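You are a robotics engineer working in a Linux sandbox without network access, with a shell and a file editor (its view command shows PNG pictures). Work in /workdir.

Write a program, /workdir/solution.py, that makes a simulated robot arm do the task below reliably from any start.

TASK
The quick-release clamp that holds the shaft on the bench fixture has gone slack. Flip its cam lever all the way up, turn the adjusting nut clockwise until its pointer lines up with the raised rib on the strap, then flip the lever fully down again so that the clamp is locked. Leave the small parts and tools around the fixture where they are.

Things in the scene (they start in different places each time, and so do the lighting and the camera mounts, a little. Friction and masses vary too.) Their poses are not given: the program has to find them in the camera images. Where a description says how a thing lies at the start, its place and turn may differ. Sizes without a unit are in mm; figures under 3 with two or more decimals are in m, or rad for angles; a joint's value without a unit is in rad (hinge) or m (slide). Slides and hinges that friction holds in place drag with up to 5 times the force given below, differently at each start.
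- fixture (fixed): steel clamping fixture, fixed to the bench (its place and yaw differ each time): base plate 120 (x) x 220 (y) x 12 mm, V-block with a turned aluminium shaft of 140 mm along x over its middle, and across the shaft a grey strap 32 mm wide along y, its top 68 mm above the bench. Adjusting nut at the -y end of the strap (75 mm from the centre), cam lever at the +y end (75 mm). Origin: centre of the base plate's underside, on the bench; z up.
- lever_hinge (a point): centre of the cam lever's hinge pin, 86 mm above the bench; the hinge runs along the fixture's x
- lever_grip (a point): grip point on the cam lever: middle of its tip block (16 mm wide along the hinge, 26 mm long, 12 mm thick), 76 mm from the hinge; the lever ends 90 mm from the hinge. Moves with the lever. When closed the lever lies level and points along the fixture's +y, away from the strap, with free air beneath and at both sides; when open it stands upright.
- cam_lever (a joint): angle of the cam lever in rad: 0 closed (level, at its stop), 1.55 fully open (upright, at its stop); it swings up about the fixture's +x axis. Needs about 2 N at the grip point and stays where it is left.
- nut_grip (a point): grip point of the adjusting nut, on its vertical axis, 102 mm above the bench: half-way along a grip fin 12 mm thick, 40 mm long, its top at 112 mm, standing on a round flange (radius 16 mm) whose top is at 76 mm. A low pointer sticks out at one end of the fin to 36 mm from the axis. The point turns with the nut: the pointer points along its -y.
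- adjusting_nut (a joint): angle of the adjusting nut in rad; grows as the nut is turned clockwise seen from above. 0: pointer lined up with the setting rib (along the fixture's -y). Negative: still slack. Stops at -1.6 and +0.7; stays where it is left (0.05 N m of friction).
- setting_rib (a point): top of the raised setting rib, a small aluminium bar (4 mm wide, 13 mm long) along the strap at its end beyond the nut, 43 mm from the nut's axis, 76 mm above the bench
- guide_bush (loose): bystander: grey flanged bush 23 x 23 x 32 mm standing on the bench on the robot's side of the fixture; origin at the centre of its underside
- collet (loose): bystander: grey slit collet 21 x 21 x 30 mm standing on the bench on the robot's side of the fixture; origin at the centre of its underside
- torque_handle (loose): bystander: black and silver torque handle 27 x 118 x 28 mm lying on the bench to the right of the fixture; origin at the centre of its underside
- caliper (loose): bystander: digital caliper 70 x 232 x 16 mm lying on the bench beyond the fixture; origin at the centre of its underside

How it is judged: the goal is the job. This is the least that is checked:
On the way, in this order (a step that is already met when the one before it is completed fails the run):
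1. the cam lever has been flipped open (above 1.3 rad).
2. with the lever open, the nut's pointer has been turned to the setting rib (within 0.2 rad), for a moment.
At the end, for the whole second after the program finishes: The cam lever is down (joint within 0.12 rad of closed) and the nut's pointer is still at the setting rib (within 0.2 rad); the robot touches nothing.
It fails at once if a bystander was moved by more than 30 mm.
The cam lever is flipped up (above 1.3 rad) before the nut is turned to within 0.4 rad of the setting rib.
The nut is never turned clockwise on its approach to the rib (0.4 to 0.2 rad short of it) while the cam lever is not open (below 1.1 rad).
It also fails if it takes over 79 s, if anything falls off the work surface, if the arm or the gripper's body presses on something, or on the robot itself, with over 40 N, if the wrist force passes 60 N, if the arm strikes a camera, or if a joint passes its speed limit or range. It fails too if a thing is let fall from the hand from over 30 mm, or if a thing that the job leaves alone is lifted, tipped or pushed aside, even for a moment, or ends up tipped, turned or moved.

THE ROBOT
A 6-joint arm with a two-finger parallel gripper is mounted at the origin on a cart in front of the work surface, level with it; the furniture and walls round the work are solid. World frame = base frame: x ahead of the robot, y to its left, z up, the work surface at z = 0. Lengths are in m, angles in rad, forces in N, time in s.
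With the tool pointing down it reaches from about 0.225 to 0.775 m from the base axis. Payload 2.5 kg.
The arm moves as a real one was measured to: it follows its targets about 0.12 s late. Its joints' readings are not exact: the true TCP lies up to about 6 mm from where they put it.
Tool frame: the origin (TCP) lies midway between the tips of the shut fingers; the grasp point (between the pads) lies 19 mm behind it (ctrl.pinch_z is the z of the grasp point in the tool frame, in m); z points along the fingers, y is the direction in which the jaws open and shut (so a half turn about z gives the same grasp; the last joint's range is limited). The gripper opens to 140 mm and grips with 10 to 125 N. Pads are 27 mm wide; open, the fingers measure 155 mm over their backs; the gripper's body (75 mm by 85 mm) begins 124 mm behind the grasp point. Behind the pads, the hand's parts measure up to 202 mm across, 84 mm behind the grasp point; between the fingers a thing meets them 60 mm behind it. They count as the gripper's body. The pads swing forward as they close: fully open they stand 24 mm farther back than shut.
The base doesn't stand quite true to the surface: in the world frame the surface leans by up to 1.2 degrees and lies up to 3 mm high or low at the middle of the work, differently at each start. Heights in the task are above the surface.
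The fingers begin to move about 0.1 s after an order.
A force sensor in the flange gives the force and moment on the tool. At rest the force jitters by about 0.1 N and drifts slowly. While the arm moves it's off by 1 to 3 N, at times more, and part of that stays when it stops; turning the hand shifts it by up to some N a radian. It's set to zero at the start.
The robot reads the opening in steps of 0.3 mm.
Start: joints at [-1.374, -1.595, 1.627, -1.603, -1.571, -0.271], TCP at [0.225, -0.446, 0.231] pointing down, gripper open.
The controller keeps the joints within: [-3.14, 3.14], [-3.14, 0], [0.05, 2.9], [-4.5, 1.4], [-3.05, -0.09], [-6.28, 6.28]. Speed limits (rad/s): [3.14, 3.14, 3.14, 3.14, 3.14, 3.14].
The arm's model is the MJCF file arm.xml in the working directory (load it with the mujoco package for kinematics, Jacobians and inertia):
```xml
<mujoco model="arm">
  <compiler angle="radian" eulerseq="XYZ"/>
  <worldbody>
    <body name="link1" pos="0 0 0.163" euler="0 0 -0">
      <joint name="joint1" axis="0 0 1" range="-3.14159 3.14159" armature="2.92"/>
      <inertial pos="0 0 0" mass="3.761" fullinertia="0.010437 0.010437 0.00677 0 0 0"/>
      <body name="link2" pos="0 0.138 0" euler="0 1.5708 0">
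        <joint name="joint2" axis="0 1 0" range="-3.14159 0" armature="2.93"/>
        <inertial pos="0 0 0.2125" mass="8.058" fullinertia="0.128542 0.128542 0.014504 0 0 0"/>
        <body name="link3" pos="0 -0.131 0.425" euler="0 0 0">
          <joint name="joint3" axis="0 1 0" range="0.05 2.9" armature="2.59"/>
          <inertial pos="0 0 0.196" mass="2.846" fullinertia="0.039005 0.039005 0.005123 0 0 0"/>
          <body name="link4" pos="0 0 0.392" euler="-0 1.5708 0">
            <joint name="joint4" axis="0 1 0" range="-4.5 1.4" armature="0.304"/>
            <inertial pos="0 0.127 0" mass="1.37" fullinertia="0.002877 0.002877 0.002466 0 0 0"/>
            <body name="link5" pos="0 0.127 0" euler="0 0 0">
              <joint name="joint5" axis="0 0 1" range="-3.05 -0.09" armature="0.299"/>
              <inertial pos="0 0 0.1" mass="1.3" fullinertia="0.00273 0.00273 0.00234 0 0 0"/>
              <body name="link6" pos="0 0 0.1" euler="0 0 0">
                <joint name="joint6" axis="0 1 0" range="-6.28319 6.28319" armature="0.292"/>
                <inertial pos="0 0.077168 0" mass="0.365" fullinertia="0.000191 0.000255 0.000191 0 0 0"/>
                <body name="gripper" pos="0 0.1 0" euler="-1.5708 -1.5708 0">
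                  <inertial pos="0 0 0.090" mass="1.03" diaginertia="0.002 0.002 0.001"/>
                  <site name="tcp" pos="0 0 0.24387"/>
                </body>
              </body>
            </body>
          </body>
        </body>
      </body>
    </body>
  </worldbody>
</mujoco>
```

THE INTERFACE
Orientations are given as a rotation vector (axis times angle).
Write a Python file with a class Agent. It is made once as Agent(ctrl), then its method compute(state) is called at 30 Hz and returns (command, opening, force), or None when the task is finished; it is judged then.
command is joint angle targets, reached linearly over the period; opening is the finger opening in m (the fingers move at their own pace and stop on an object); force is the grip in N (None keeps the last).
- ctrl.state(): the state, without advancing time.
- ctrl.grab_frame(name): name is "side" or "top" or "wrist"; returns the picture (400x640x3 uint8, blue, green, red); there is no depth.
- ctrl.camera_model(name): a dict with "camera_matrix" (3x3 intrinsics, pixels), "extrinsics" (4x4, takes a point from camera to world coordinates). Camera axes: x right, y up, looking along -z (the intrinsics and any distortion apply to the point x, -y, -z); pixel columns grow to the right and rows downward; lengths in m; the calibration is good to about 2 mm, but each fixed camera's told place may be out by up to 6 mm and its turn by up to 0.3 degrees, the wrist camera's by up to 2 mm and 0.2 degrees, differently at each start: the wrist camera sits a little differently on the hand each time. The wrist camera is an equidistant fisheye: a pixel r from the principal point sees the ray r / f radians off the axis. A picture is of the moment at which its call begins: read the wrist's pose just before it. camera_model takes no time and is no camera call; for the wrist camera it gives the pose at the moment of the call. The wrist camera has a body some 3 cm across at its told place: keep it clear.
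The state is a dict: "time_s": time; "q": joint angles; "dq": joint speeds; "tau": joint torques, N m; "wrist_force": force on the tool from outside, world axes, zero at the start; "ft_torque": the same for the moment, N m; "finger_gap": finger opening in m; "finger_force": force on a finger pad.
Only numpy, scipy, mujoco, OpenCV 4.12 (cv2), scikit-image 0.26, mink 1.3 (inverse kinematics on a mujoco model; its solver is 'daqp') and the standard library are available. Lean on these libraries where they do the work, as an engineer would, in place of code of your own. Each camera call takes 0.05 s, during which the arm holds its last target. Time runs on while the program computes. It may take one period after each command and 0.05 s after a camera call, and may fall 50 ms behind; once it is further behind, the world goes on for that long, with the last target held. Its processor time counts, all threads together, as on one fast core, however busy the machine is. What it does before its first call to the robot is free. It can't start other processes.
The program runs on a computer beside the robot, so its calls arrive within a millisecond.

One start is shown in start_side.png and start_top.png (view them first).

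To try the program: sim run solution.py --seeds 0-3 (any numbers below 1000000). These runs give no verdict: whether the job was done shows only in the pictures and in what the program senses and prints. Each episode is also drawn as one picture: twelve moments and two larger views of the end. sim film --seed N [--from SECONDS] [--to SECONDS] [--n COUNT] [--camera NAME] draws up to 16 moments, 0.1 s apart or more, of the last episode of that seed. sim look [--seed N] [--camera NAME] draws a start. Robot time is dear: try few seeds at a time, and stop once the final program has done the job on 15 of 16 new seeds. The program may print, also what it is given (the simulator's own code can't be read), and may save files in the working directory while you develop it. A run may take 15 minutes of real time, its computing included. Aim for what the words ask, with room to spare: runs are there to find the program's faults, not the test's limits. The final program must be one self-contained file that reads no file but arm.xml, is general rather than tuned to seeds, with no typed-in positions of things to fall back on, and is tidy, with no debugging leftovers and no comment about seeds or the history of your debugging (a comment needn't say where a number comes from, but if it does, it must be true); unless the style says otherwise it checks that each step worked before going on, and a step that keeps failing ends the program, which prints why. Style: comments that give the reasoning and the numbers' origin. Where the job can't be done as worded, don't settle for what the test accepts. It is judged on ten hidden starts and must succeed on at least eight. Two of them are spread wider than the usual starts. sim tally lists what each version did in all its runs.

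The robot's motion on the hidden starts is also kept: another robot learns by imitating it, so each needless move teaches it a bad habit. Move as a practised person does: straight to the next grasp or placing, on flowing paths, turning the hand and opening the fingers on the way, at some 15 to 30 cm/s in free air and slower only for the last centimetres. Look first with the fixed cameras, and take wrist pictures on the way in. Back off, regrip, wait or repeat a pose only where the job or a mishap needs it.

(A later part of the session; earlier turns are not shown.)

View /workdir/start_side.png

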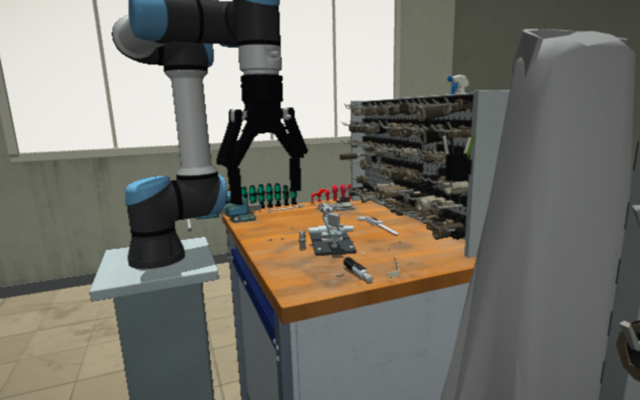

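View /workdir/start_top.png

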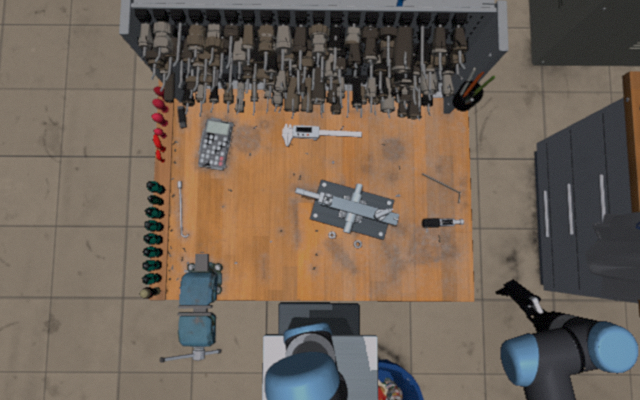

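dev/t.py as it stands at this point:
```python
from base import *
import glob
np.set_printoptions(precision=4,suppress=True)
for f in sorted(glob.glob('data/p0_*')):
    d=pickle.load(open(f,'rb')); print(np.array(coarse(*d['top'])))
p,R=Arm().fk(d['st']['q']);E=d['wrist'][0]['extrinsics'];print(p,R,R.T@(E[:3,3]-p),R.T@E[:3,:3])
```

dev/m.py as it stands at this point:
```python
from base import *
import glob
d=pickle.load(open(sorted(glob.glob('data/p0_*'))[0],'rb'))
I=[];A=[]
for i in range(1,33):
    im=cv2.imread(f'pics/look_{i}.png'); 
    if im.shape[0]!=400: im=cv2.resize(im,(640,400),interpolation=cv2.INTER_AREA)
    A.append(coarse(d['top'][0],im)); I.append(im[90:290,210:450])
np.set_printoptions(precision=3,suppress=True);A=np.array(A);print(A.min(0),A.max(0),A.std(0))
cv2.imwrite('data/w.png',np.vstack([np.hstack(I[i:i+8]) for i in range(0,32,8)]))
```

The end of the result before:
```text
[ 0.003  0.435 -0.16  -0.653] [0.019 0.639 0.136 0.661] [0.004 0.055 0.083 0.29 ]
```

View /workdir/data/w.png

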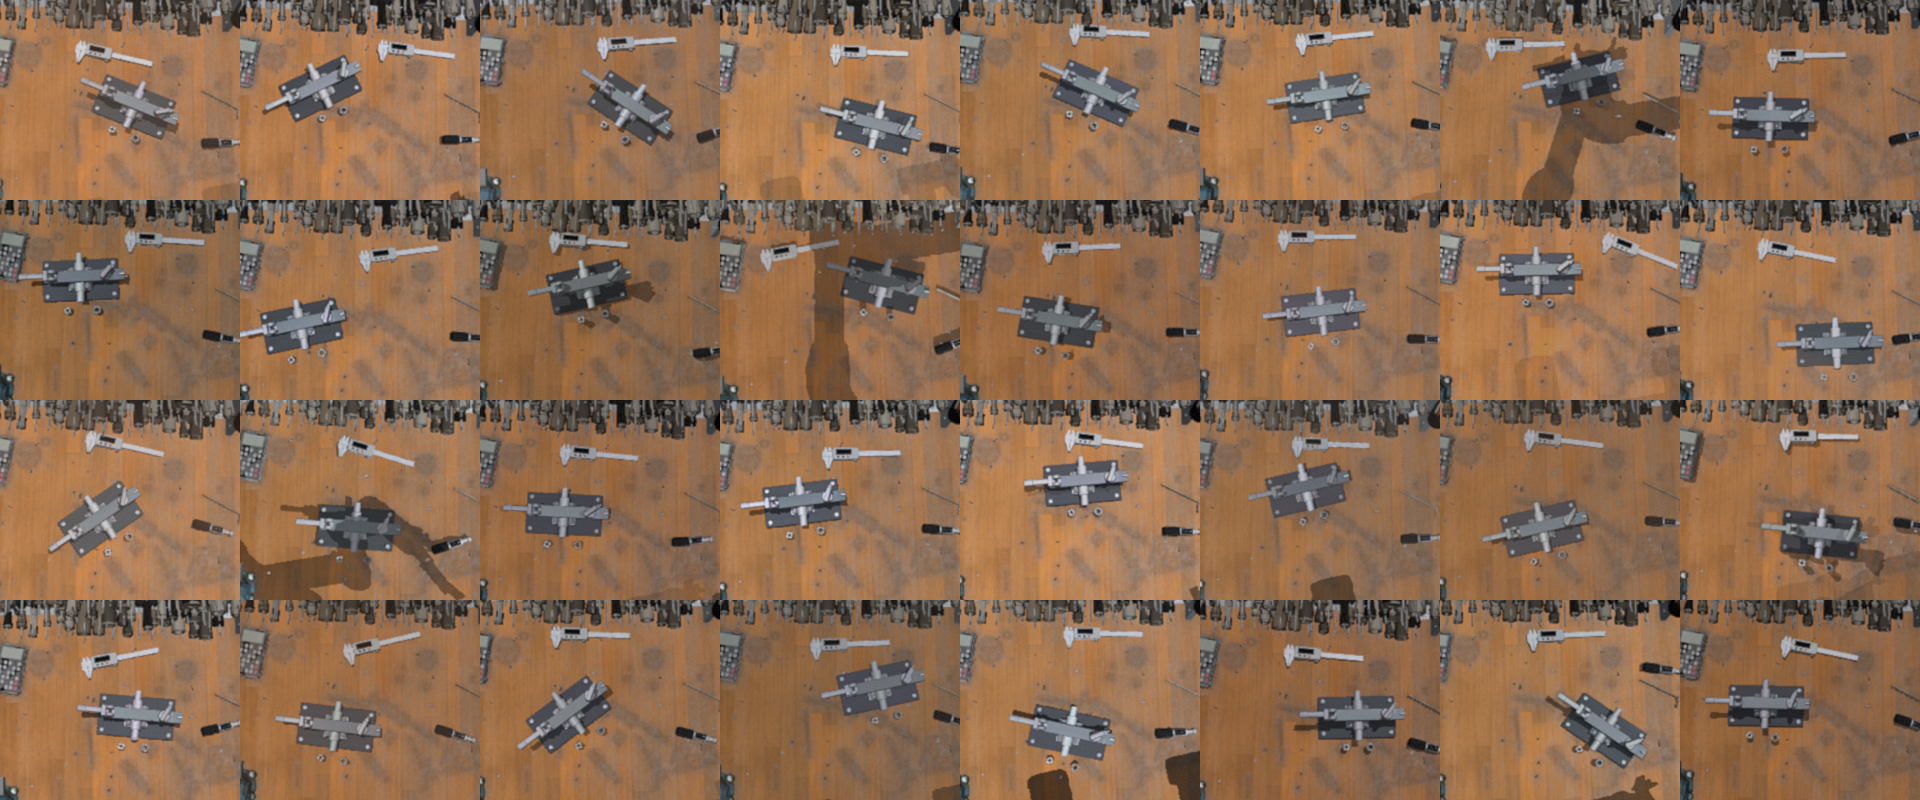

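```bash
cd /workdir; cat > dev/vis.py <<'E'
import cv2
import mujoco
import numpy as np
from scipy.spatial.transform import Rotation

# ---- The fixture, in its own frame (m). From the task sheet unless noted. ----
HINGE = np.array([0.0, 0.075, 0.086])
NUT_AXIS = np.array([0.0, -0.075, 0.0])
LEVER_RADIUS = 0.076            # hinge to grip point
LEVER_OPEN = 1.55
LEVER_WIDTH = 0.016
FIN_WIDTH = 0.012
NUT_GRIP_HEIGHT = 0.102
NUT_STOPS = (-1.6, 0.7)

# Parts as boxes (low corner, high corner). The lever's are about its hinge, the nut's about
# its axis. The shank and the pointer's width and height were read off wrist pictures.
PLATE = ((-0.060, -0.110, 0.0), (0.060, 0.110, 0.012))
LEVER = [((-0.008, 0.064, -0.006), (0.008, 0.090, 0.006)),
         ((-0.007, 0.026, -0.005), (0.007, 0.064, 0.005))]
NUT = [((-0.006, -0.020, 0.076), (0.006, 0.020, 0.112)),
       ((-0.005, -0.030, 0.070), (0.005, -0.020, 0.076)),
       ((-0.002, -0.036, 0.070), (0.002, -0.030, 0.076))]


def turn(axis, angle):
    return Rotation.from_rotvec(np.multiply.outer(angle, np.eye(3)["xyz".index(axis)])).as_matrix()


class Edges:
    """Points along the edges of some boxes, with each edge's direction and its two faces."""

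    def __init__(self, boxes, spacing):
        rows, eye = [], np.eye(3)
        for box in np.array(boxes):
            for a in range(3):
                b, c = (a + 1) % 3, (a + 2) % 3
                count = max(1, round((box[1, a] - box[0, a]) / spacing))
                for along in np.linspace(*box[:, a], 2 * count + 1)[1::2]:
                    for i, j in np.ndindex(2, 2):
                        point = along * eye[a] + box[i, b] * eye[b] + box[j, c] * eye[c]
                        rows.append((point, eye[a], (2 * i - 1) * eye[b], (2 * j - 1) * eye[c]))
        self.rows = np.array(rows)

    def placed(self, rotation=np.eye(3), origin=np.zeros(3)):
        """Array [..., point, (place, direction, face normal, face normal), xyz]."""
        rows = np.einsum("...ij,nkj->...nki", rotation, self.rows, optimize=True)
        rows[..., 0, :] += origin
        return rows


class Picture:
    """A camera frame together with the pose the camera was told to have."""

    def __init__(self, model, image, fisheye):
        self.image, self.fisheye = image.astype(np.float32), fisheye
        self.matrix, self.pose = np.asarray(model["camera_matrix"]), np.asarray(model["extrinsics"])

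    def project(self, points, frame=np.eye(4)):
        """Pixels of points that are given in `frame`."""
        to_camera = np.linalg.inv(self.pose) @ frame
        p = (points @ to_camera[:3, :3].T + to_camera[:3, 3]) * (1, -1, -1)
        if self.fisheye:
            r = np.hypot(p[..., 0], p[..., 1]) + 1e-12
            scale = np.arctan2(r, p[..., 2]) / r
        else:
            scale = 1 / p[..., 2]
        return p[..., :2] * scale[..., None] * np.diag(self.matrix)[:2] + self.matrix[:2, 2]

    def edges(self, rows, frame):
        """Pixel, outward pixel normal and number of faces turned to the camera, per edge point."""
        place, along, faces = rows[..., 0, :], rows[..., 1, :], rows[..., 2:, :]
        pixel = self.project(place, frame)
        tangent = self.project(place + 1e-4 * along, frame) - pixel
        outward = self.project(place + 1e-4 * faces.sum(-2), frame) - pixel
        normal = tangent[..., ::-1] * (1, -1) / (np.linalg.norm(tangent, axis=-1, keepdims=True) + 1e-12)
        normal *= np.where((normal * outward).sum(-1, keepdims=True) < 0, -1, 1)
        eye = (np.linalg.inv(frame) @ self.pose)[:3, 3]
        return pixel, normal, (np.einsum("...kj,...j->...k", faces, eye - place) > 0).sum(-1)


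def sample(image, pixels):
    return cv2.remap(image, pixels.astype(np.float32), None, cv2.INTER_LINEAR)


def is_wood(colour):
    """The bench is orange and the fixture grey. (R - B) / (R + B) tells them apart in light
    and shade alike: about 0.45 on wood and 0 on metal."""
    return colour[..., 2] - colour[..., 0] > 0.17 * (colour[..., 2] + colour[..., 0]) + 2


def frame_of(state):
    """4x4 pose from (x, y, z, lean about x, lean about y, yaw)."""
    frame = np.eye(4)
    frame[:3, :3] = Rotation.from_rotvec([state[3], state[4], 0]).as_matrix() @ turn("z", state[5])
    frame[:3, 3] = state[:3]
    return frame


def find_fixture(top):
    """Rough pose of the fixture from the overhead picture, or None."""
    cell = 0.003
    x, y = np.meshgrid(np.arange(0.2, 0.8, cell), np.arange(-0.5, 0.5, cell), indexing="ij")
    grey = ~is_wood(sample(top.image, top.project(np.dstack([x, y, np.full_like(x, PLATE[1][2])]))))
    # A 75 mm disc fits inside the plate, but not inside the tools or the fixture's thin parts.
    disc = cv2.getStructuringElement(cv2.MORPH_ELLIPSE, (25, 25))
    blobs = cv2.morphologyEx(grey.astype(np.uint8), cv2.MORPH_OPEN, disc)
    found = []
    for contour in cv2.findContours(blobs, cv2.RETR_LIST, cv2.CHAIN_APPROX_SIMPLE)[0]:
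        (col, row), sides, degrees = cv2.minAreaRect(contour)
        misfit = np.abs(np.sort(sides) * cell - 2 * np.array(PLATE[1][:2])).sum()
        yaw = -np.radians(degrees - (90 if sides[0] < sides[1] else 0))
        for end in (yaw, yaw + np.pi):
            # The lever reaches 55 mm beyond the plate, which tells the two ends apart.
            state = np.array([x[0, 0] + row * cell, y[0, 0] + col * cell, 0, 0, 0, end])
            lever = Edges(LEVER[:1], 0.004).placed(origin=HINGE)[:, 0]
            bare = is_wood(sample(top.image, top.project(lever, frame_of(state))[None])).mean()
            if misfit < 0.06:
                found.append((misfit + 0.05 * bare, state))
    return min(found, key=lambda f: f[0])[1] if found else None


def outline_offsets(picture, pixel, normal, reach):
    """How far out along each normal metal gives way to wood (pixels), and whether it does."""
    steps = np.arange(-reach - 2, reach + 3)
    colour = sample(picture.image, pixel[:, None] + steps[:, None] * normal[:, None])
    wood = is_wood(colour)
    metal = ~wood & (colour.sum(-1) > HAND_BRIGHTNESS)
    crossing = metal[:, :-4] & metal[:, 1:-3] & wood[:, 2:-2] & wood[:, 3:-1] & wood[:, 4:]
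    index = np.where(crossing, np.abs(steps[2:-2]), np.inf).argmin(1)
    # R - B mixes linearly in a pixel, so its sum over the crossing gives the edge's place.
    window = np.take_along_axis(colour[..., 2] - colour[..., 0], index[:, None] + np.arange(5), 1)
    share = (window - window[:, :1]) / np.maximum(window[:, 4:] - window[:, :1], 1)
    return steps[index + 4] + 0.5 - np.clip(share, 0, 1).sum(1), crossing.any(1)


HAND_BRIGHTNESS = 70            # B + G + R: the hand is darker than this, the shaded plate brighter


def fit_fixture(picture, state, spread, rows, reaches=(12, 6, 3, 3)):
    """Refine the fixture's pose on its outline against the bench. `spread` is how far each
    part of `state` may be out. Returns the pose and the number of outline points that agree."""
    prior, state = state, state.copy()
    for reach in reaches:
        pixel, normal, facing = picture.edges(rows, frame_of(state))
        rim = facing == 1
        place, pixel, normal = rows[rim, 0], pixel[rim], normal[rim]
        offset, seen = outline_offsets(picture, pixel, normal, reach)
        jacobian = np.stack([((picture.project(place, frame_of(state + 1e-5 * e)) - pixel) * normal).sum(1)
                             for e in np.eye(6)], 1) / 1e-5
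        step = np.zeros(6)
        for scale in np.geomspace(reach, max(0.7, reach / 6), 4):       # reweighted least squares
            weight = seen / (1 + ((offset - jacobian @ step) / scale) ** 2) ** 2
            step = np.linalg.solve((jacobian.T * weight) @ jacobian + np.diag(spread ** -2.0),
                                   (jacobian.T * weight) @ offset + (prior - state) / spread ** 2)
        state += step
    picture.dbg=(pixel+offset[:,None]*normal,seen,offset - jacobian @ step,rim.sum())
    return state, int((seen & (np.abs(offset - jacobian @ step) < 1)).sum())


def edge_match(picture, frame, rows):
    """For each candidate placing of a part, how well its visible edges lie along edges of the
    picture: 1 all do, 0 chance. Only direction counts, so faint edges in shade count in full."""
    pixel, normal, facing = picture.edges(rows, frame)
    smooth = cv2.GaussianBlur(picture.image, (0, 0), 0.8)
    across = np.sum((sample(smooth, pixel + normal) - sample(smooth, pixel - normal)) ** 2, -1)
    tangent = normal[..., ::-1] * (1, -1)
    along = np.sum((sample(smooth, pixel + tangent) - sample(smooth, pixel - tangent)) ** 2, -1)
    darkest = cv2.erode(smooth @ np.ones(3, np.float32), np.ones((5, 5), np.uint8))
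    usable = (facing > 0) & (sample(darkest, pixel) > HAND_BRIGHTNESS)
    noise = 6.0 ** 2
    return (usable * (across - along) / (across + along + noise)).sum(-1) / (facing > 0).sum(-1)


NUT_ANGLES = np.arange(NUT_STOPS[0], NUT_STOPS[1], 0.03)
NUT_EDGES = Edges(NUT, 0.003).placed(turn("z", -NUT_ANGLES), NUT_AXIS)
LEVER_ANGLES = np.arange(-0.09, LEVER_OPEN + 0.12, 0.03)
LEVER_EDGES = Edges(LEVER, 0.003).placed(turn("x", LEVER_ANGLES), HINGE)
PLATE_EDGES = Edges([PLATE], 0.004).placed()
SHUT_EDGES = np.concatenate([PLATE_EDGES, Edges(LEVER, 0.003).placed(origin=HINGE)])
E
cat > dev/t.py <<'E'
from vis import *
import glob,pickle,time
np.set_printoptions(precision=4,suppress=True,linewidth=150)
TS=np.array([.02,.02,.002,.003,.003,.1]);WS=np.array([.01,.01,.008,.012,.012,.03])
def top(t):
    P=Picture(*t,False); s=find_fixture(P); s2,n=fit_fixture(P,s,TS,SHUT_EDGES,(6,3,2)); m=edge_match(P,frame_of(s2),NUT_EDGES)
    print(s[[0,1,5]],s2,n,P.dbg[3],NUT_ANGLES[m.argmax()].round(2),m.max().round(2),m[abs(NUT_ANGLES-NUT_ANGLES[m.argmax()])>.25].max().round(2)); return s2
def draw(P,s,parts,c,r=60,k=4):
    F=frame_of(s);u=np.round(P.project(np.array(c),F))
    im=cv2.getRectSubPix(P.image,(2*r+1,2*r+1),tuple(u)); im=cv2.resize(cv2.convertScaleAbs(im,alpha=1.3),None,fx=k,fy=k,interpolation=cv2.INTER_CUBIC)
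    for rows in parts:
        p,n,f=P.edges(rows,F)
        for a in p[f>0]: cv2.circle(im,tuple(int(x) for x in (a-u+r+.5)*k),1,(0,0,255),-1)
    return im
if __name__=='__main__':
  for f in sorted(glob.glob('data/p0_*')): top(pickle.load(open(f,'rb'))['top'])
  t,c,log=pickle.load(open(glob.glob('data/p1_*')[0],'rb')); s=top(t); I=[]
  for i,l in enumerate(log):
    t0=time.time();P=Picture(l[2],l[3],True); s2,n=fit_fixture(P,s,WS,SHUT_EDGES); t1=time.time()
    m=edge_match(P,frame_of(s2),NUT_EDGES); t2=time.time(); ml=edge_match(P,frame_of(s2),LEVER_EDGES)
    print(i,l[0],s2,n,P.dbg[3],'nut',NUT_ANGLES[m.argmax()].round(2),m.max().round(2),m[abs(NUT_ANGLES-NUT_ANGLES[m.argmax()])>.25].max().round(2),'lev',LEVER_ANGLES[ml.argmax()].round(2),ml.max().round(2),round(t1-t0,3),round(t2-t1,3))
    if i in (1,2,3,5,11,13): I.append(draw(P,s2,[SHUT_EDGES,NUT_EDGES[m.argmax()]],[0,-.075,.08]))
    if i in (4,5,7,9,13,15): I.append(draw(P,s2,[SHUT_EDGES],[0,.11,.08]))
  cv2.imwrite('data/w.png',np.vstack([np.hstack(I[i:i+4]) for i in (0,4,8)]))
E
OMP_NUM_THREADS=1 python dev/t.py
```

View /workdir/data/w.png

```text
[ 0.5142 -0.0091 -0.1882] [ 0.5144 -0.0055 -0.0013 -0.0002 -0.0012 -0.1813] 205 254 -0.37 0.32 0.21
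[0.5553 0.0677 0.245 ] [ 0.5558  0.0699 -0.0008 -0.      0.0005  0.257 ] 209 254 -1.0 0.33 0.21
[ 0.5407  0.0411 -0.2915] [ 0.5425  0.0424 -0.0004  0.      0.0002 -0.318 ] 209 254 -1.09 0.25 0.19
[0.6059 0.065  0.1799] [ 0.6075  0.0677 -0.0012  0.0001  0.0014  0.1275] 210 254 -1.15 0.14 0.09
[ 0.5917 -0.0146  0.04  ] [ 0.5938 -0.012  -0.0015  0.      0.0009  0.0553] 199 254 -0.49 0.45 0.36
[ 0.4634  0.0278 -0.1974] [ 0.4634  0.0296 -0.0022 -0.      0.0002 -0.1844] 206 254 -0.94 0.29 0.25
[ 0.575  -0.1415 -0.    ] [ 0.5767 -0.1396 -0.0009  0.0002  0.0016  0.0336] 195 254 -1.12 0.33 0.19
[ 0.5705  0.0396 -0.4266] [ 0.5717  0.0404 -0.0014  0.     -0.0003 -0.3939] 208 254 -0.16 0.19 0.17
[0.5553 0.0677 0.245 ] [ 0.5558  0.0699 -0.0008 -0.      0.0005  0.257 ] 209 254 -1.0 0.33 0.21
0 mv [0.5501 0.0721 0.0024 0.0037 0.0004 0.2639] 73 254 nut 0.35 0.05 0.03 lev 1.59 0.01 0.006 0.006
1 still [ 0.5516  0.07    0.0028  0.0093 -0.0086  0.2635] 111 248 nut -1.24 0.34 0.11 lev 0.69 0.14 0.004 0.005
2 mv [ 0.5515  0.0696  0.0011  0.0065 -0.0039  0.2656] 114 248 nut -1.03 0.37 0.24 lev 0.39 0.11 0.006 0.006
3 still [ 0.5518  0.0692  0.0009  0.0022 -0.0056  0.2666] 118 248 nut -1.24 0.28 0.25 lev 0.12 0.21 0.005 0.006
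4 mv [ 0.5527  0.0668  0.0006  0.0136 -0.0019  0.2661] 142 254 nut -1.36 0.41 0.39 lev -0.03 0.61 0.005 0.006
5 still [0.5533 0.0653 0.0003 0.013  0.0026 0.2656] 147 254 nut -1.36 0.4 0.38 lev 0.03 0.59 0.005 0.005
6 mv [ 0.5522  0.0697  0.0018  0.0079 -0.0064  0.2661] 182 254 nut -1.48 0.19 0.06 lev -0.03 0.51 0.005 0.006
7 still [ 0.5524  0.07    0.0022  0.0083 -0.0065  0.2659] 175 248 nut -1.45 0.03 0.02 lev 0.0 0.59 0.005 0.006
8 mv [ 0.5516  0.0715  0.004   0.007  -0.0102  0.264 ] 154 254 nut -1.12 0.24 0.17 lev 0.03 0.57 0.006 0.008
9 still [ 0.5516  0.0723  0.0042  0.0076 -0.0103  0.2619] 155 254 nut -1.27 0.22 0.07 lev 0.03 0.46 0.006 0.006
10 mv [0.5513 0.0709 0.0028 0.0073 0.0031 0.2633] 120 254 nut -1.27 0.28 0.15 lev 1.65 0.01 0.005 0.005
11 still [0.5512 0.0706 0.0024 0.0046 0.0023 0.263 ] 86 254 nut -1.24 0.34 0.12 lev -0.09 0.0 0.006 0.007
12 mv [ 0.5495  0.0686  0.0027  0.0158 -0.0114  0.266 ] 125 254 nut -1.09 0.32 0.04 lev -0.09 0.16 0.005 0.006
13 still [ 0.549   0.0678  0.0026  0.0142 -0.0036  0.266 ] 153 254 nut -1.15 0.38 0.03 lev 0.03 0.53 0.005 0.007
14 mv [ 0.555   0.0684  0.0079 -0.0131 -0.0307  0.2535] 101 254 nut -1.42 0.24 0.12 lev 0.39 0.05 0.005 0.006
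15 still [0.5578 0.0677 0.004  0.0116 0.0113 0.267 ] 119 254 nut -1.24 0.3 0.08 lev -0.03 0.35 0.005 0.007
16 mv [0.5576 0.0676 0.0053 0.0148 0.0094 0.2669] 123 254 nut -1.15 0.46 -0.04 lev -0.03 0.26 0.006 0.006
17 still [0.5579 0.068  0.0055 0.0037 0.009  0.2611] 120 254 nut -1.09 0.26 0.09 lev 0.0 0.32 0.006 0.007
```

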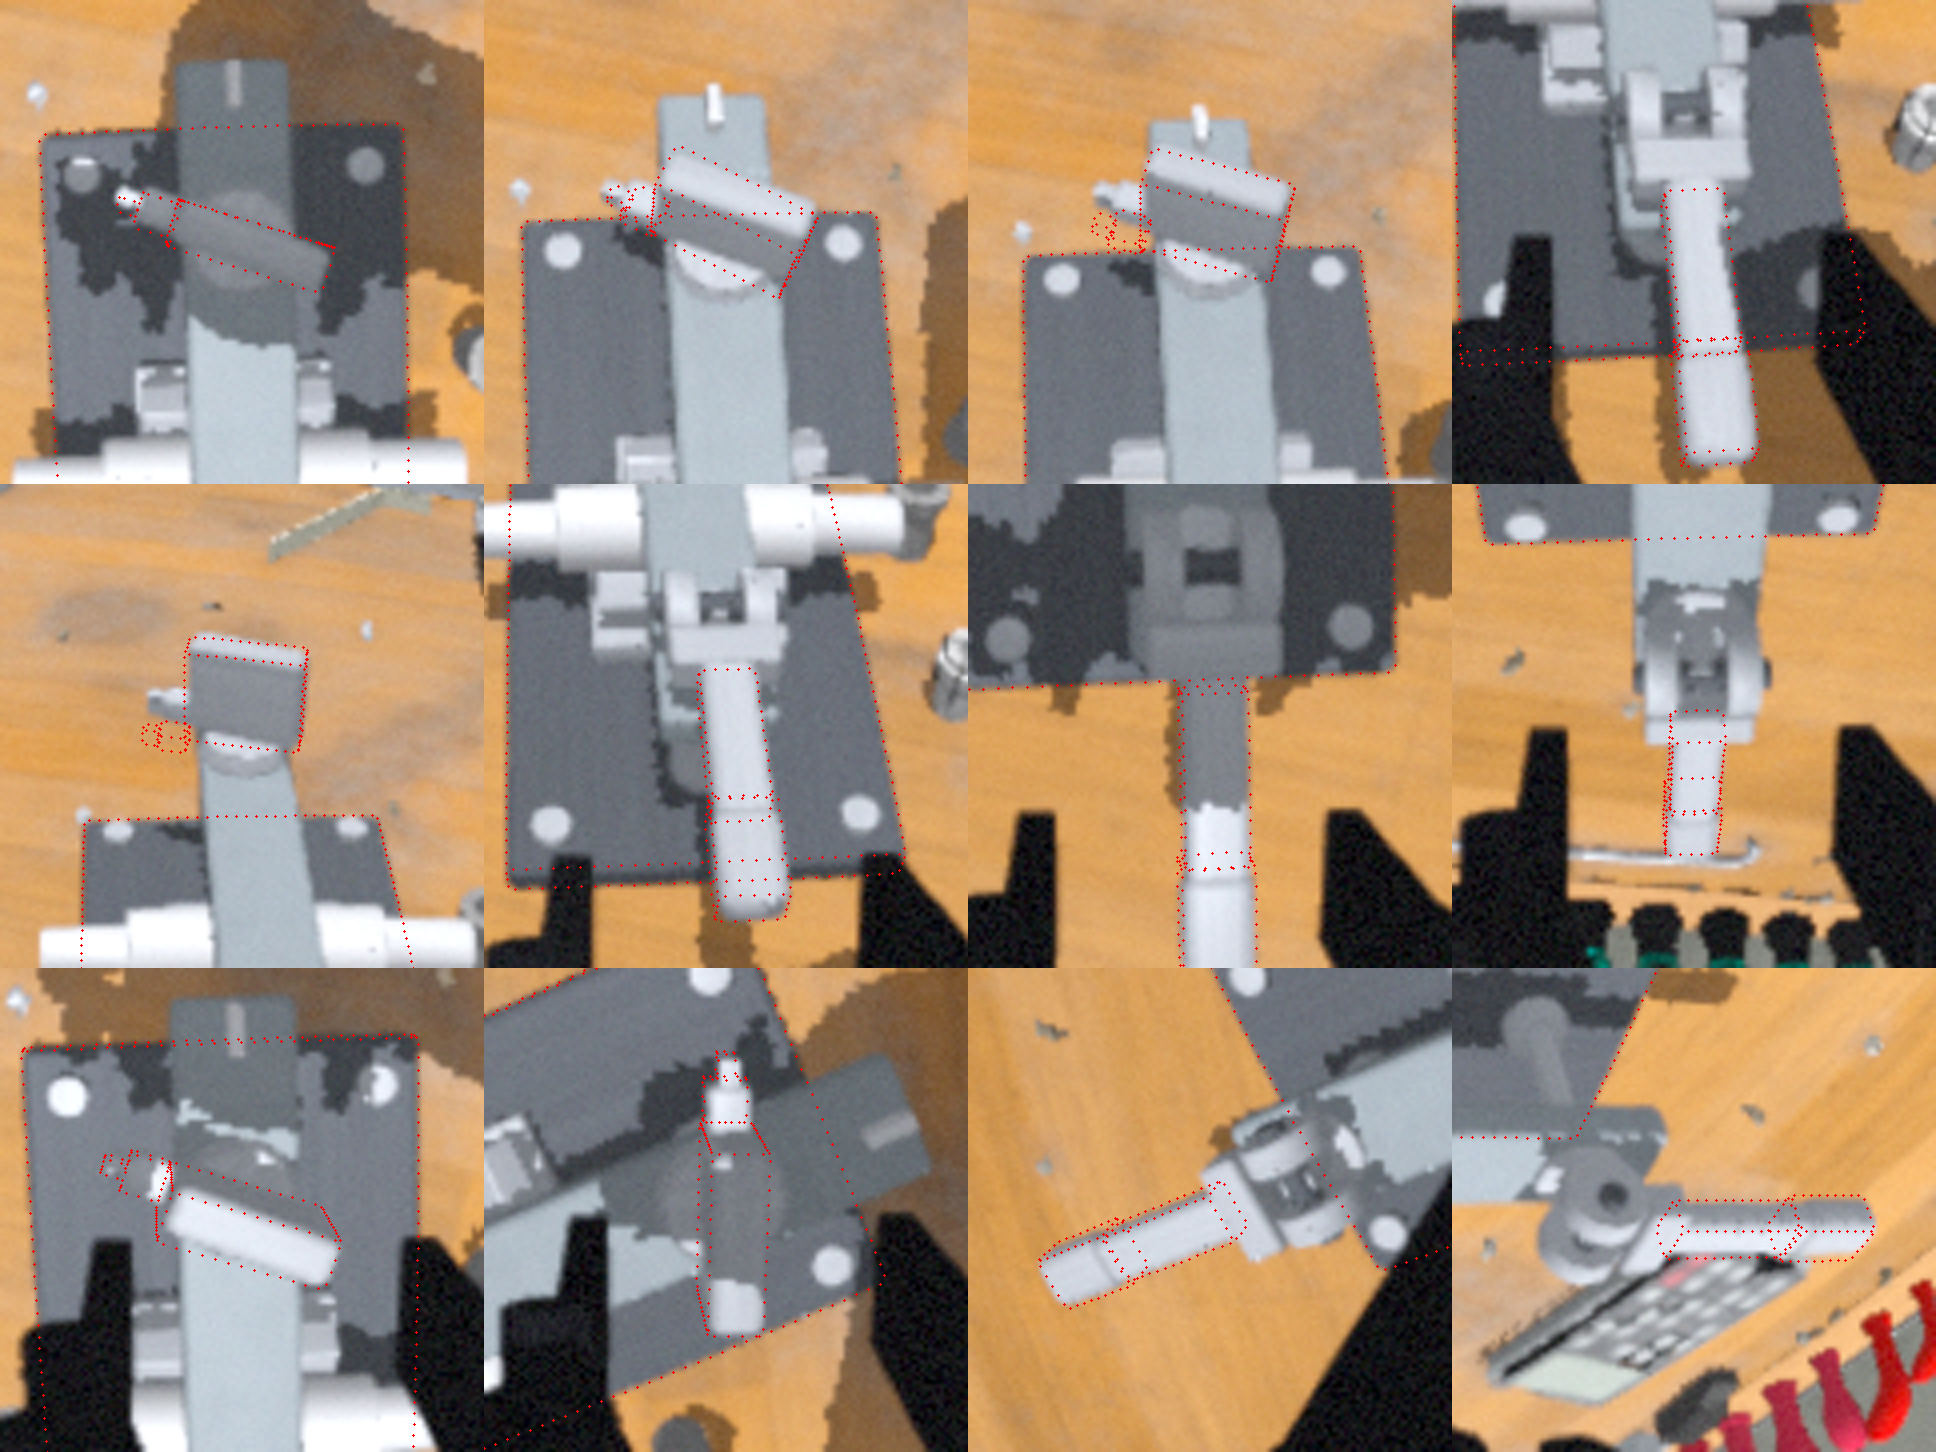

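```bash
cd /workdir; cat > dev/cal.py <<'E'
from t import *
from scipy.optimize import differential_evolution as de
t,c,log=pickle.load(open(glob.glob('data/p1_*')[0],'rb')); s=top(t)
PS=[]
for i in (1,2,3,4,5,9,10,11,12,13,15,17):
    l=log[i];P=Picture(l[2],l[3],True); s2,n=fit_fixture(P,s,WS,SHUT_EDGES)
    P.sm=cv2.GaussianBlur(P.image,(0,0),.8);PS.append((P,frame_of(s2)))
def sc(rows):
    tot=0
    for P,F in PS:
        p,n,f=P.edges(rows[None],F); t=n[...,::-1]*(1,-1)
        a=np.sum((sample(P.sm,p+n)-sample(P.sm,p-n))**2,-1)**.5;b=np.sum((sample(P.sm,p+t)-sample(P.sm,p-t))**2,-1)**.5
        tot+=((np.log(a+8)-np.log(b+8))*(f==1)).sum()/max((f==1).sum(),1)
    return -tot/len(PS)
U=Edges([((0,0,0),(1,1,1))],1/6).rows
def box(lo,hi):
    r=U.copy(); r[:,0]=np.array(lo)+r[:,0]*(np.array(hi)-lo); return r
def nutf(x):
    a,w,l,z0,z1,w2,fw,fl,ft=x
    r=np.concatenate([box((-w,-l,z0),(w,-.02,z1)),box((-w2,-.036,z0),(w2,-l,z1))]+[box((-fw,-fl,.076),(fw,fl,ft))]*2)
    r=r@turn('z',-a).T; r[:,0]+=NUT_AXIS; return sc(r)
r=de(nutf,[(-1.3,-1),(.003,.006),(.026,.032),(.072,.08),(.08,.088),(.0015,.003),(.004,.007),(.018,.021),(.109,.113)],popsize=8,maxiter=50,seed=0,polish=False);print(r.x,r.fun)
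r=de(lambda x:sc(box((-x[3],-x[0],x[2]),(x[3],x[1],x[4]))),[(.115,.135),(.08,.11),(.05,.064),(.014,.018),(.065,.071)],popsize=8,maxiter=40,seed=0,polish=False);print(r.x,r.fun)
E
OMP_NUM_THREADS=1 python dev/cal.py
```

```text
[0.5553 0.0677 0.245 ] [ 0.5558  0.0699 -0.0008 -0.      0.0005  0.257 ] 209 254 -1.0 0.33 0.21
[-1.1583  0.004   0.0289  0.0799  0.0879  0.0015  0.0048  0.0189  0.1126] -0.5305285983615452
[0.1266 0.0977 0.0576 0.0155 0.0673] -0.6743886559097856
```

```bash
cd /workdir; python - <<'E'
s=open('dev/vis.py').read()
a=s.index('# Parts as boxes');b=s.index('def turn')
s=s[:a]+'''# Parts as boxes (low corner, high corner); the lever's about its hinge, the nut's about its axis.
# The strap's ends, the lever's shank and the pointer were measured in wrist pictures, where the
# fin, with its rounded corners, also looks 2 mm smaller than its nominal size.
PLATE = ((-0.060, -0.110, 0.0), (0.060, 0.110, 0.012))
STRAP = ((-0.016, -0.126, 0.058), (0.016, 0.098, 0.068))
LEVER = [((-0.008, 0.064, -0.006), (0.008, 0.090, 0.006)),
         ((-0.007, 0.026, -0.005), (0.007, 0.064, 0.005))]
NUT = [((-0.005, -0.019, 0.076), (0.005, 0.019, 0.112)),
       ((-0.004, -0.029, 0.080), (0.004, -0.020, 0.088)),
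       ((-0.002, -0.036, 0.080), (0.002, -0.029, 0.088))]

HAND_BRIGHTNESS = 70            # B + G + R: the hand is darker than this, the shaded plate brighter


'''+s[b:]
s=s.replace('''HAND_BRIGHTNESS = 70            # B + G + R: the hand is darker than this, the shaded plate brighter


def fit''','def fit')
a=s.index('def edge_match');b=s.index('NUT_ANGLES =')
s=s[:a]+'''def edge_match(picture, frame, rows):
    """For each candidate placing of a part, how well its visible edges lie along edges of the
    picture: 1 if all do, 0 by chance. Mainly direction counts, so faint edges in shade count too."""
    pixel, normal, facing = picture.edges(rows, frame)
    smooth = cv2.GaussianBlur(picture.image, (0, 0), SIG)
    gx, gy = (cv2.Sobel(smooth, -1, *order, scale=1 / 8) for order in ((1, 0), (0, 1)))
    xx, yy, xy, brightness = (cv2.transform(a, np.ones((1, 3))) for a in (gx * gx, gy * gy, gx * gy, smooth))
    clear = cv2.erode(brightness, np.ones((5, 5), np.uint8)) > HAND_BRIGHTNESS
    gain = clear / (xx + yy + EPS ** 2)
    # Directions are compared as doubled angles, which ignores which side of an edge is brighter.
    direction = cv2.merge([(xx - yy) * gain, 2 * xy * gain])
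    nx, ny = normal[..., 0], normal[..., 1]
    wanted = np.stack([nx * nx - ny * ny, 2 * nx * ny], -1) * (facing > 0)[..., None]
    # The fixture's pose leaves the part's place in the picture uncertain by a pixel or so.
    scores = [np.einsum("knc,knc->k", sample(direction, pixel + shift), wanted)
              for shift in SH*(np.array(list(np.ndindex(3, 3))) - 1)]
    return np.max(scores, 0) / (facing > 0).sum(-1)

SIG=.7;EPS=3;SH=1
'''+s[b:]
s=s.replace("Edges([PLATE], 0.004)","Edges([PLATE, STRAP], 0.004)")
open('dev/vis.py','w').write(s)
E
OMP_NUM_THREADS=1 python dev/t.py
cat > dev/t2.py <<'E'
from t import *
import vis
t,c,log=pickle.load(open(glob.glob('data/p1_*')[0],'rb')); s=top(t)
PS=[]
for i in (1,2,3,4,5,9,10,11,12,13):
    l=log[i];P=Picture(l[2],l[3],True); s2,n=fit_fixture(P,s,WS,SHUT_EDGES);PS.append((P,frame_of(s2)))
for f in sorted(glob.glob('data/p0_*')):
    P=Picture(*pickle.load(open(f,'rb'))['top'],False); s=find_fixture(P); s2,n=fit_fixture(P,s,TS,SHUT_EDGES,(6,3,2));PS.append((P,frame_of(s2)))
for vis.SIG in (.5,.8):
 for vis.EPS in (2,5,12):
  for vis.SH in (0,.5,1):
    print(vis.SIG,vis.EPS,vis.SH,np.array([NUT_ANGLES[edge_match(P,F,NUT_EDGES).argmax()] for P,F in PS]).round(2))
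E
python dev/t2.py
```

```text
[ 0.5142 -0.0091 -0.1882] [ 0.5143 -0.0054 -0.0014 -0.0004 -0.0013 -0.182 ] 224 388 -0.52 0.35 0.31
[0.5553 0.0677 0.245 ] [ 0.5558  0.0697 -0.0006  0.0001  0.0006  0.257 ] 221 388 -1.15 0.37 0.34
[ 0.5407  0.0411 -0.2915] [ 0.5425  0.0423 -0.0002  0.0002  0.0004 -0.3174] 224 388 -0.64 0.28 0.27
[0.6059 0.065  0.1799] [ 0.6078  0.068  -0.0015 -0.0001  0.0021  0.1305] 230 388 -0.94 0.28 0.2
[ 0.5917 -0.0146  0.04  ] [ 0.5941 -0.012  -0.0016  0.      0.0017  0.0591] 220 388 -0.43 0.42 0.37
[ 0.4634  0.0278 -0.1974] [ 0.4636  0.0294 -0.002   0.0002  0.0007 -0.1824] 228 388 -1.03 0.45 0.33
[ 0.575  -0.1415 -0.    ] [ 0.5769 -0.1396 -0.0008  0.0002  0.0022  0.0365] 217 388 -1.09 0.35 0.25
[ 0.5705  0.0396 -0.4266] [ 0.5716  0.0403 -0.0011  0.0003 -0.0005 -0.3938] 222 388 -0.97 0.26 0.2
[0.5553 0.0677 0.245 ] [ 0.5558  0.0697 -0.0006  0.0001  0.0006  0.257 ] 221 388 -1.15 0.37 0.34
0 mv [0.5502 0.0721 0.0022 0.0075 0.0008 0.2631] 88 388 nut 0.2 0.09 0.04 lev 1.65 0.05 0.006 0.013
1 still [ 0.5516  0.0699  0.0029  0.0134 -0.0064  0.2639] 136 382 nut -1.15 0.52 0.22 lev -0.09 0.17 0.006 0.013
2 mv [ 0.5516  0.0694  0.0016  0.0089 -0.0042  0.2647] 137 382 nut -1.18 0.54 0.27 lev 1.65 0.11 0.005 0.013
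3 still [ 0.5518  0.0692  0.0011  0.004  -0.0055  0.2663] 132 382 nut -1.18 0.55 0.26 lev 0.18 0.23 0.005 0.012
4 mv [ 0.5527  0.0668  0.0007  0.0136 -0.0019  0.2663] 160 388 nut -1.21 0.54 0.38 lev -0.09 0.62 0.005 0.013
5 still [0.5533 0.0654 0.0005 0.0142 0.0007 0.2651] 171 388 nut -1.27 0.52 0.39 lev -0.06 0.62 0.005 0.012
6 mv [ 0.5522  0.0696  0.0018  0.0077 -0.0059  0.2664] 185 388 nut -1.27 0.18 0.17 lev -0.03 0.5 0.005 0.014
7 still [ 0.5524  0.07    0.0022  0.0083 -0.0064  0.266 ] 175 382 nut -1.18 0.02 0.01 lev -0.03 0.6 0.005 0.014
8 mv [ 0.5516  0.0715  0.004   0.0065 -0.0103  0.2641] 167 388 nut -1.09 0.28 0.22 lev 0.0 0.59 0.005 0.013
9 still [ 0.5517  0.0721  0.0043  0.0083 -0.0098  0.2618] 178 388 nut -1.12 0.28 0.15 lev 0.0 0.47 0.006 0.013
10 mv [ 0.5514  0.0707  0.0031  0.0144 -0.0032  0.2631] 136 388 nut -1.27 0.33 0.17 lev 1.65 0.01 0.005 0.013
11 still [ 0.5513  0.0702  0.0028  0.0144 -0.004   0.2631] 100 388 nut -1.21 0.48 0.21 lev -0.09 0.0 0.006 0.013
12 mv [ 0.5495  0.0686  0.0027  0.0166 -0.0096  0.2662] 144 388 nut -1.15 0.43 0.1 lev 0.0 0.16 0.006 0.014
13 still [ 0.5491  0.0677  0.0028  0.0165 -0.0032  0.2655] 181 388 nut -1.18 0.46 0.11 lev 0.0 0.53 0.006 0.015
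14 mv [ 0.5563  0.0694  0.0049  0.0144 -0.0303  0.2631] 119 388 nut -1.15 0.4 0.21 lev 0.75 0.02 0.006 0.015
15 still [0.5577 0.0678 0.004  0.0083 0.0061 0.2663] 180 388 nut -1.18 0.32 0.06 lev 0.0 0.38 0.006 0.015
16 mv [0.5576 0.0678 0.005  0.0103 0.0102 0.2624] 182 388 nut -1.18 0.47 0.12 lev -0.03 0.26 0.007 0.014
17 still [0.5581 0.0681 0.0051 0.0019 0.0066 0.2567] 171 388 nut -1.18 0.46 0.12 lev -0.03 0.28 0.006 0.014
[0.5553 0.0677 0.245 ] [ 0.5558  0.0697 -0.0006  0.0001  0.0006  0.257 ] 221 388 -1.15 0.37 0.34
0.5 2 0 [-1.18 -1.15 -1.15 -1.18 -1.18 -1.24 -1.15 -1.21 -1.15 -1.18 -0.04 -0.97 -0.97 -1.09 -0.43 -1.03 -1.09 -1.03]
0.5 2 0.5 [-1.15 -1.18 -1.18 -1.21 -1.21 -1.18 -1.15 -1.21 -1.15 -1.18 -0.37 -1.   -0.91 -1.09 -0.46 -0.94 -1.09 -0.97]
0.5 2 1 [-1.15 -1.18 -1.18 -1.21 -1.21 -1.12 -1.27 -1.21 -1.15 -1.18 -0.52 -1.15 -0.64 -0.91 -0.46 -1.03 -1.09 -0.97]
0.5 5 0 [-1.18 -1.15 -1.15 -1.18 -1.18 -1.21 -1.15 -1.21 -1.15 -1.18 -0.34 -1.   -0.94 -1.09 -0.43 -1.03 -1.09 -1.03]
0.5 5 0.5 [-1.15 -1.18 -1.18 -1.21 -1.24 -1.21 -1.15 -1.21 -1.15 -1.18 -0.37 -1.   -0.91 -1.06 -0.46 -0.94 -1.09 -0.97]
0.5 5 1 [-1.15 -1.18 -1.18 -1.21 -1.27 -1.12 -1.15 -1.21 -1.15 -1.18 -0.52 -1.15 -0.64 -0.94 -0.46 -1.03 -1.09 -0.97]
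0.5 12 0 [-1.18 -1.15 -1.15 -1.18 -1.18 -1.21 -1.15 -1.21 -1.15 -1.18 -0.34 -1.12 -0.91 -1.12 -0.43 -1.03 -1.09 -1.03]
0.5 12 0.5 [-1.15 -1.18 -1.18 -1.24 -1.24 -1.21 -1.15 -1.21 -1.15 -1.18 -0.37 -1.15 -0.91 -1.06 -0.46 -1.03 -1.09 -1.  ]
0.5 12 1 [-1.18 -1.18 -1.18 -1.24 -1.3  -1.12 -1.15 -1.21 -1.15 -1.18 -0.52 -1.15 -0.85 -0.94 -0.46 -1.03 -1.09 -0.97]
0.8 2 0 [-1.15 -1.15 -1.15 -1.18 -1.15 -1.21 -1.15 -1.18 -1.15 -1.18 -0.1  -1.12 -0.79 -1.09 -0.4  -1.03 -1.09 -1.03]
0.8 2 0.5 [-1.15 -1.18 -1.15 -1.21 -1.21 -1.18 -1.15 -1.18 -1.15 -1.18 -0.07 -0.88 -0.94 -1.06 -0.43 -1.06 -1.09 -0.97]
0.8 2 1 [-1.15 -1.18 -1.18 -1.21 -1.24 -1.15 -1.27 -1.18 -1.15 -1.18 -0.52 -1.15 -0.61 -0.94 -0.43 -1.03 -1.09 -0.97]
0.8 5 0 [-1.15 -1.15 -1.15 -1.18 -1.18 -1.21 -1.15 -1.21 -1.15 -1.18 -0.13 -1.12 -0.94 -1.09 -0.4  -1.03 -1.09 -1.03]
0.8 5 0.5 [-1.15 -1.18 -1.18 -1.21 -1.24 -1.12 -1.15 -1.21 -1.15 -1.18 -0.16 -0.94 -0.94 -1.06 -0.43 -1.06 -1.09 -0.97]
0.8 5 1 [-1.15 -1.18 -1.18 -1.27 -1.27 -1.12 -1.15 -1.21 -1.12 -1.18 -0.52 -1.15 -0.94 -0.94 -0.43 -1.03 -1.09 -0.97]
0.8 12 0 [-1.15 -1.15 -1.15 -1.18 -1.18 -1.21 -1.15 -1.21 -1.15 -1.18 -0.16 -1.12 -0.91 -1.12 -0.43 -1.03 -1.09 -1.03]
0.8 12 0.5 [-1.15 -1.18 -1.18 -1.24 -1.24 -1.21 -1.15 -1.21 -1.15 -1.18 -0.16 -1.15 -0.91 -1.06 -0.43 -1.06 -1.09 -1.  ]
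0.8 12 1 [-1.18 -1.18 -1.18 -1.27 -1.3  -1.12 -1.15 -1.21 -1.15 -1.18 -0.34 -1.15 -0.94 -0.94 -0.43 -1.03 -1.09 -0.97]
```

```bash
cd /workdir; python - <<'E'
s=open('dev/vis.py').read()
s=s.replace("(0, 0), SIG)","(0, 0), 0.8)").replace("gain = clear / (xx + yy + EPS ** 2)","gain = clear / (xx + yy + 5.0 ** 2)         # slopes under 5 levels a pixel fade out with the noise")
a=s.index("    # The fixture's pose leaves");b=s.index('NUT_ANGLES =')
s=s[:a]+'''    return (sample(direction, pixel) * wanted).sum((1, 2)) / (facing > 0).sum(1)


'''+s[b:]
s=s.replace("    picture.dbg=(pixel+offset[:,None]*normal,seen,offset - jacobian @ step,rim.sum())\n","")
s=s.replace("SHUT_EDGES = np.concatenate([PLATE_EDGES,","SHUT_EDGES = np.concatenate([PLATE_EDGES,").replace("PLATE_EDGES","BODY_EDGES")
s=s.replace("from scipy.spatial","from scipy.interpolate import BPoly\nfrom scipy.spatial")
s+='''

PERIOD = 1 / 30
CLEAR_GAP = 0.042
LEVER_GRIP = 20
NUT_GRIP = 30
HAND_DOWN = np.array([[0, -1, 0], [-1, 0, 0], [0, 0, -1.0]])
TOP_SPREAD = np.array([0.02, 0.02, 0.002, 0.003, 0.003, 0.1])
WRIST_SPREAD = np.array([0.01, 0.01, 0.006, 0.01, 0.01, 0.03])


class Failure(Exception):
    """A step can't be completed; the message says why."""


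class Arm:
    """Kinematics of the grasp point."""

    def __init__(self, pinch_z):
        self.model = mujoco.MjModel.from_xml_path("arm.xml")
        self.model.site("tcp").pos[2] += pinch_z
        self.data = mujoco.MjData(self.model)

    def forward(self, q):
        self.data.qpos[:] = q
        mujoco.mj_kinematics(self.model, self.data)
        site = self.data.site("tcp")
        return site.xpos.copy(), site.xmat.reshape(3, 3).copy()

    def inverse(self, place, rotation, q):
        jacobian = np.zeros((6, 6))
        for _ in range(4):
            p, r = self.forward(q)
            error = np.r_[place - p, Rotation.from_matrix(rotation @ r.T).as_rotvec()]
            mujoco.mj_comPos(self.model, self.data)
            mujoco.mj_jacSite(self.model, self.data, jacobian[:3], jacobian[3:], 0)
            q = q + np.linalg.solve(jacobian, error)
        return q


def lever_point(angle):
    return HINGE + LEVER_RADIUS * np.array([0, np.cos(angle), np.sin(angle)])


def ease(u):
    u = np.clip(u, 0, 1)
    return u * u * (3 - 2 * u)


def pace(length, speed, speed_up, slow_down, end_speed=0.0):
    """Share of the way covered after each period, for a move with limited acceleration."""
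    s = length * ease(np.linspace(0, 1, 200))
    v = np.minimum(speed, np.sqrt(np.minimum(2 * speed_up * s, end_speed ** 2 + 2 * slow_down * (length - s))))
    t = np.r_[0, np.cumsum(2 * np.diff(s) / (v[1:] + v[:-1]))]
    return np.interp(np.linspace(0, t[-1], int(np.ceil(t[-1] / PERIOD)) + 1)[1:], t, s / length)


class Agent:
    def __init__(self, ctrl):
        self.ctrl = ctrl
        self.arm = Arm(ctrl.pinch_z)
        self.steps = self.job()
        self.opening, self.grip = CLEAR_GAP, LEVER_GRIP
        self.give = np.zeros(3)
        self.nut_votes = np.zeros(len(NUT_ANGLES))

    def compute(self, state):
        self.state = state
        try:
            return next(self.steps, None)
        except Failure as failure:
            print("Stopped:", failure)
            return None

    def command(self, place, yaw):
        self.place, self.yaw = place, yaw
        self.fixture += 0.25 * (self.fixture_seen - self.fixture)
        frame = frame_of(self.fixture)
        self.q = self.arm.inverse(frame[:3, :3] @ (place + self.give) + frame[:3, 3],
                                  frame[:3, :3] @ turn("z", yaw) @ HAND_DOWN, self.q)
        return self.q, self.opening, self.grip

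    def force(self):
        return turn("z", self.fixture[5]).T @ self.state["wrist_force"]

    def comply(self, force):
        self.give += 0.0004 * PERIOD * (force - np.clip(force, -1.5, 1.5))

    def photograph(self):
        model = self.ctrl.camera_model("wrist")
        return Picture(model, self.ctrl.grab_frame("wrist"), fisheye=True)

    def look(self, rows):
        picture = self.photograph()
        state, support = fit_fixture(picture, self.fixture_seen, WRIST_SPREAD, rows)
        self.fixture_seen = state
        self.nut_votes += edge_match(picture, frame_of(state), NUT_EDGES)

    def nut_angle(self):
        return NUT_ANGLES[self.nut_votes.argmax()]

    def travel(self, via, yaw, speed=0.25, turning=(0, 0.7), looks=(), rows=BODY_EDGES):
        points = np.array([self.place + self.give, *via])
        self.give = np.zeros(3)
        curve = BPoly(points[:, None], [0, 1])
        u = np.linspace(0, 1, 200)
        s = np.r_[0, np.cumsum(np.linalg.norm(np.diff(curve(u), axis=0), axis=1))]
        start_yaw, looks = self.yaw, list(looks)
        for share in pace(s[-1], speed, 0.6, 0.3):
            yield self.command(curve(np.interp(share * s[-1], s, u)),
                               start_yaw + (yaw - start_yaw) * ease((share - turning[0]) / (turning[1] - turning[0])))
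            if looks and (1 - share) * s[-1] < looks[0]:
                looks.pop(0)
                self.look(rows)

    def close_on(self, width, grip):
        self.opening, self.grip = 0.0, grip
        jaw = turn("z", self.yaw)[:, 0]
        gaps, forces = [], []
        for tick in range(45):
            yield self.command(self.place, self.yaw)
            gaps.append(self.state["finger_gap"])
            if tick < 6:
                forces.append(self.force())
                self.zero = np.mean(forces[-3:], 0)
                continue
            side = (self.force() - self.zero) @ jaw
            self.comply(side * jaw)
            if gaps[-3] - gaps[-1] < 0.0004 and gaps[-1] < width + 0.004 and abs(side) < 5:
                break

    def release(self):
        self.opening = CLEAR_GAP
        while self.state["finger_gap"] < 0.024:
            yield self.command(self.place, self.yaw)

    def swing(self, start, stop):
        sense = np.sign(stop - start)
        near = stop - sense * 0.05
        drags = []

        def drag(angle):
            force = self.force() - self.zero
            self.comply(force * (1, 0, 0))
            return -sense * force @ (0, -np.sin(angle), np.cos(angle))

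        for share in pace(abs(near - start) * LEVER_RADIUS, 0.13, 0.4, 0.25, 0.025):
            angle = start + share * (near - start)
            yield self.command(lever_point(angle), 0.0)
            drags.append(drag(angle))
        running = np.median(drags[-8:])
        while sense * (angle - stop) < 0.25:
            angle += sense * 0.025 / LEVER_RADIUS * PERIOD
            yield self.command(lever_point(angle), 0.0)
            if drag(angle) > running + 6:
                break
        print("swing", angle, running)

    def job(self):
        top = Picture(self.ctrl.camera_model("top"), self.ctrl.grab_frame("top"), fisheye=False)
        self.fixture, _ = fit_fixture(top, find_fixture(top), TOP_SPREAD, SHUT_EDGES, (6, 3, 2))
        self.fixture_seen = self.fixture.copy()
        self.q = np.array(self.state["q"])
        place, rotation = self.arm.forward(self.q)
        frame = frame_of(self.fixture)
        self.place = frame[:3, :3].T @ (place - frame[:3, 3])
        relative = frame[:3, :3].T @ rotation @ HAND_DOWN.T
        self.yaw = np.arctan2(relative[1, 0], relative[0, 0])
        up = np.array([0, 0, 1.0])
        tip = lever_point(0)
        yield from self.travel([np.r_[0, 0, self.place[2]], tip + 0.11 * up, tip + 0.06 * up, tip], 0.0, 0.3,
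                               looks=(0.17, 0.05), rows=SHUT_EDGES)
        yield from self.close_on(LEVER_WIDTH, LEVER_GRIP)
        yield from self.swing(0, LEVER_OPEN)
        yield from self.release()
        self.look(BODY_EDGES)
        angle = self.nut_angle()
        print("nut", angle)
        fin = NUT_AXIS + (NUT_GRIP_HEIGHT + 0.003) * up
        yield from self.travel([fin + 0.075 * up + (0, 0.03, 0), fin + 0.07 * up, fin + 0.04 * up, fin], -angle, turning=(0.1, 0.8), looks=(0.06,))
        print("nut", self.nut_angle())
        yield from self.close_on(FIN_WIDTH, NUT_GRIP)
        for share in pace(abs(angle), 1.5, 5, 4):
            yield self.command(fin, -angle * (1 - share))
        for _ in range(4):
            yield self.command(fin, 0)
        yield from self.release()
        self.look(BODY_EDGES)
        tip = lever_point(LEVER_OPEN)
        yield from self.travel([fin + (0, 0.04, 0.05), tip - (0, 0.04, 0), tip], 0.0, looks=(0.05,))
        yield from self.close_on(LEVER_WIDTH, LEVER_GRIP)
        yield from self.swing(LEVER_OPEN, 0)
        yield from self.release()
        yield from self.travel([self.place + 0.07 * up], 0.0)
        self.look(BODY_EDGES)
'''
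open('solution.py','w').write(s)
E
cat > dev/wrap.py <<'E'

import pickle as _pk, time as _t
_A=Agent
class Agent(_A):
    def __init__(s,c):
        super().__init__(c); s.L=[]; s.P=[]
    def photograph(s):
        p=super().photograph(); s.P.append((s.state['time_s'],p.matrix,p.pose,p.image.astype(np.uint8),s.fixture_seen.copy())); return p
    def compute(s,st):
        r=super().compute(st)
        if r is not None:
            p,R=s.arm.forward(st['q']); F=frame_of(s.fixture)
            s.L.append(np.r_[st['time_s'],s.place,s.yaw,F[:3,:3].T@(p-F[:3,3]),s.force(),st['finger_gap'],st['finger_force'],s.give,st['ft_torque'][2],s.opening,st['dq']])
        else:
            n='data/r_%d_%.3f.pkl'%(_t.time(),s.fixture[0]); print(n,s.fixture.round(3))
            _pk.dump((np.array(s.L),s.P),open(n,'wb'))
        return r
E
cat > dev/go.sh <<'E'
cd /workdir; cat solution.py dev/wrap.py > dev/logged.py; sim run dev/logged.py --seeds $1
E
bash dev/go.sh 0-1; python -c "import matplotlib; print('mpl')"
```

```text
seed 0: ran (15.27 s)
  peaks (forces smoothed over 0.04 s; joint_speed as a share of its limit): {'wrist_N': 38.38, 'joint_speed': 1.0}
  printed:
    swing 1.6973684210526332 8.285584304896968
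    nut -1.1499999999999997
    nut -1.1499999999999997
    swing -0.1364035087719298 8.89799173355258
    data/r_1799221209_0.552.pkl [ 0.552  0.07   0.003  0.018 -0.006  0.266]
seed 1: ran (15.37 s)
  peaks (forces smoothed over 0.04 s; joint_speed as a share of its limit): {'wrist_N': 36.38, 'joint_speed': 0.95}
  printed:
    swing 1.6644736842105277 4.629521689347084
    nut -1.0299999999999996
    nut -1.0299999999999996
    swing -0.1364035087719298 7.446652456881562
    data/r_1799221209_0.614.pkl [ 0.614  0.061 -0.002  0.003  0.015  0.142]
seed 0 drawn, picture: /workdir/pics/film_11_0.png
seed 1 drawn, picture: /workdir/pics/film_11_1.png
2 run
Traceback (most recent call last):
  File "<string>", line 1, in <module>
    import matplotlib; print('mpl')
    ^^^^^^^^^^^^^^^^^
ModuleNotFoundError: No module named 'matplotlib'
```

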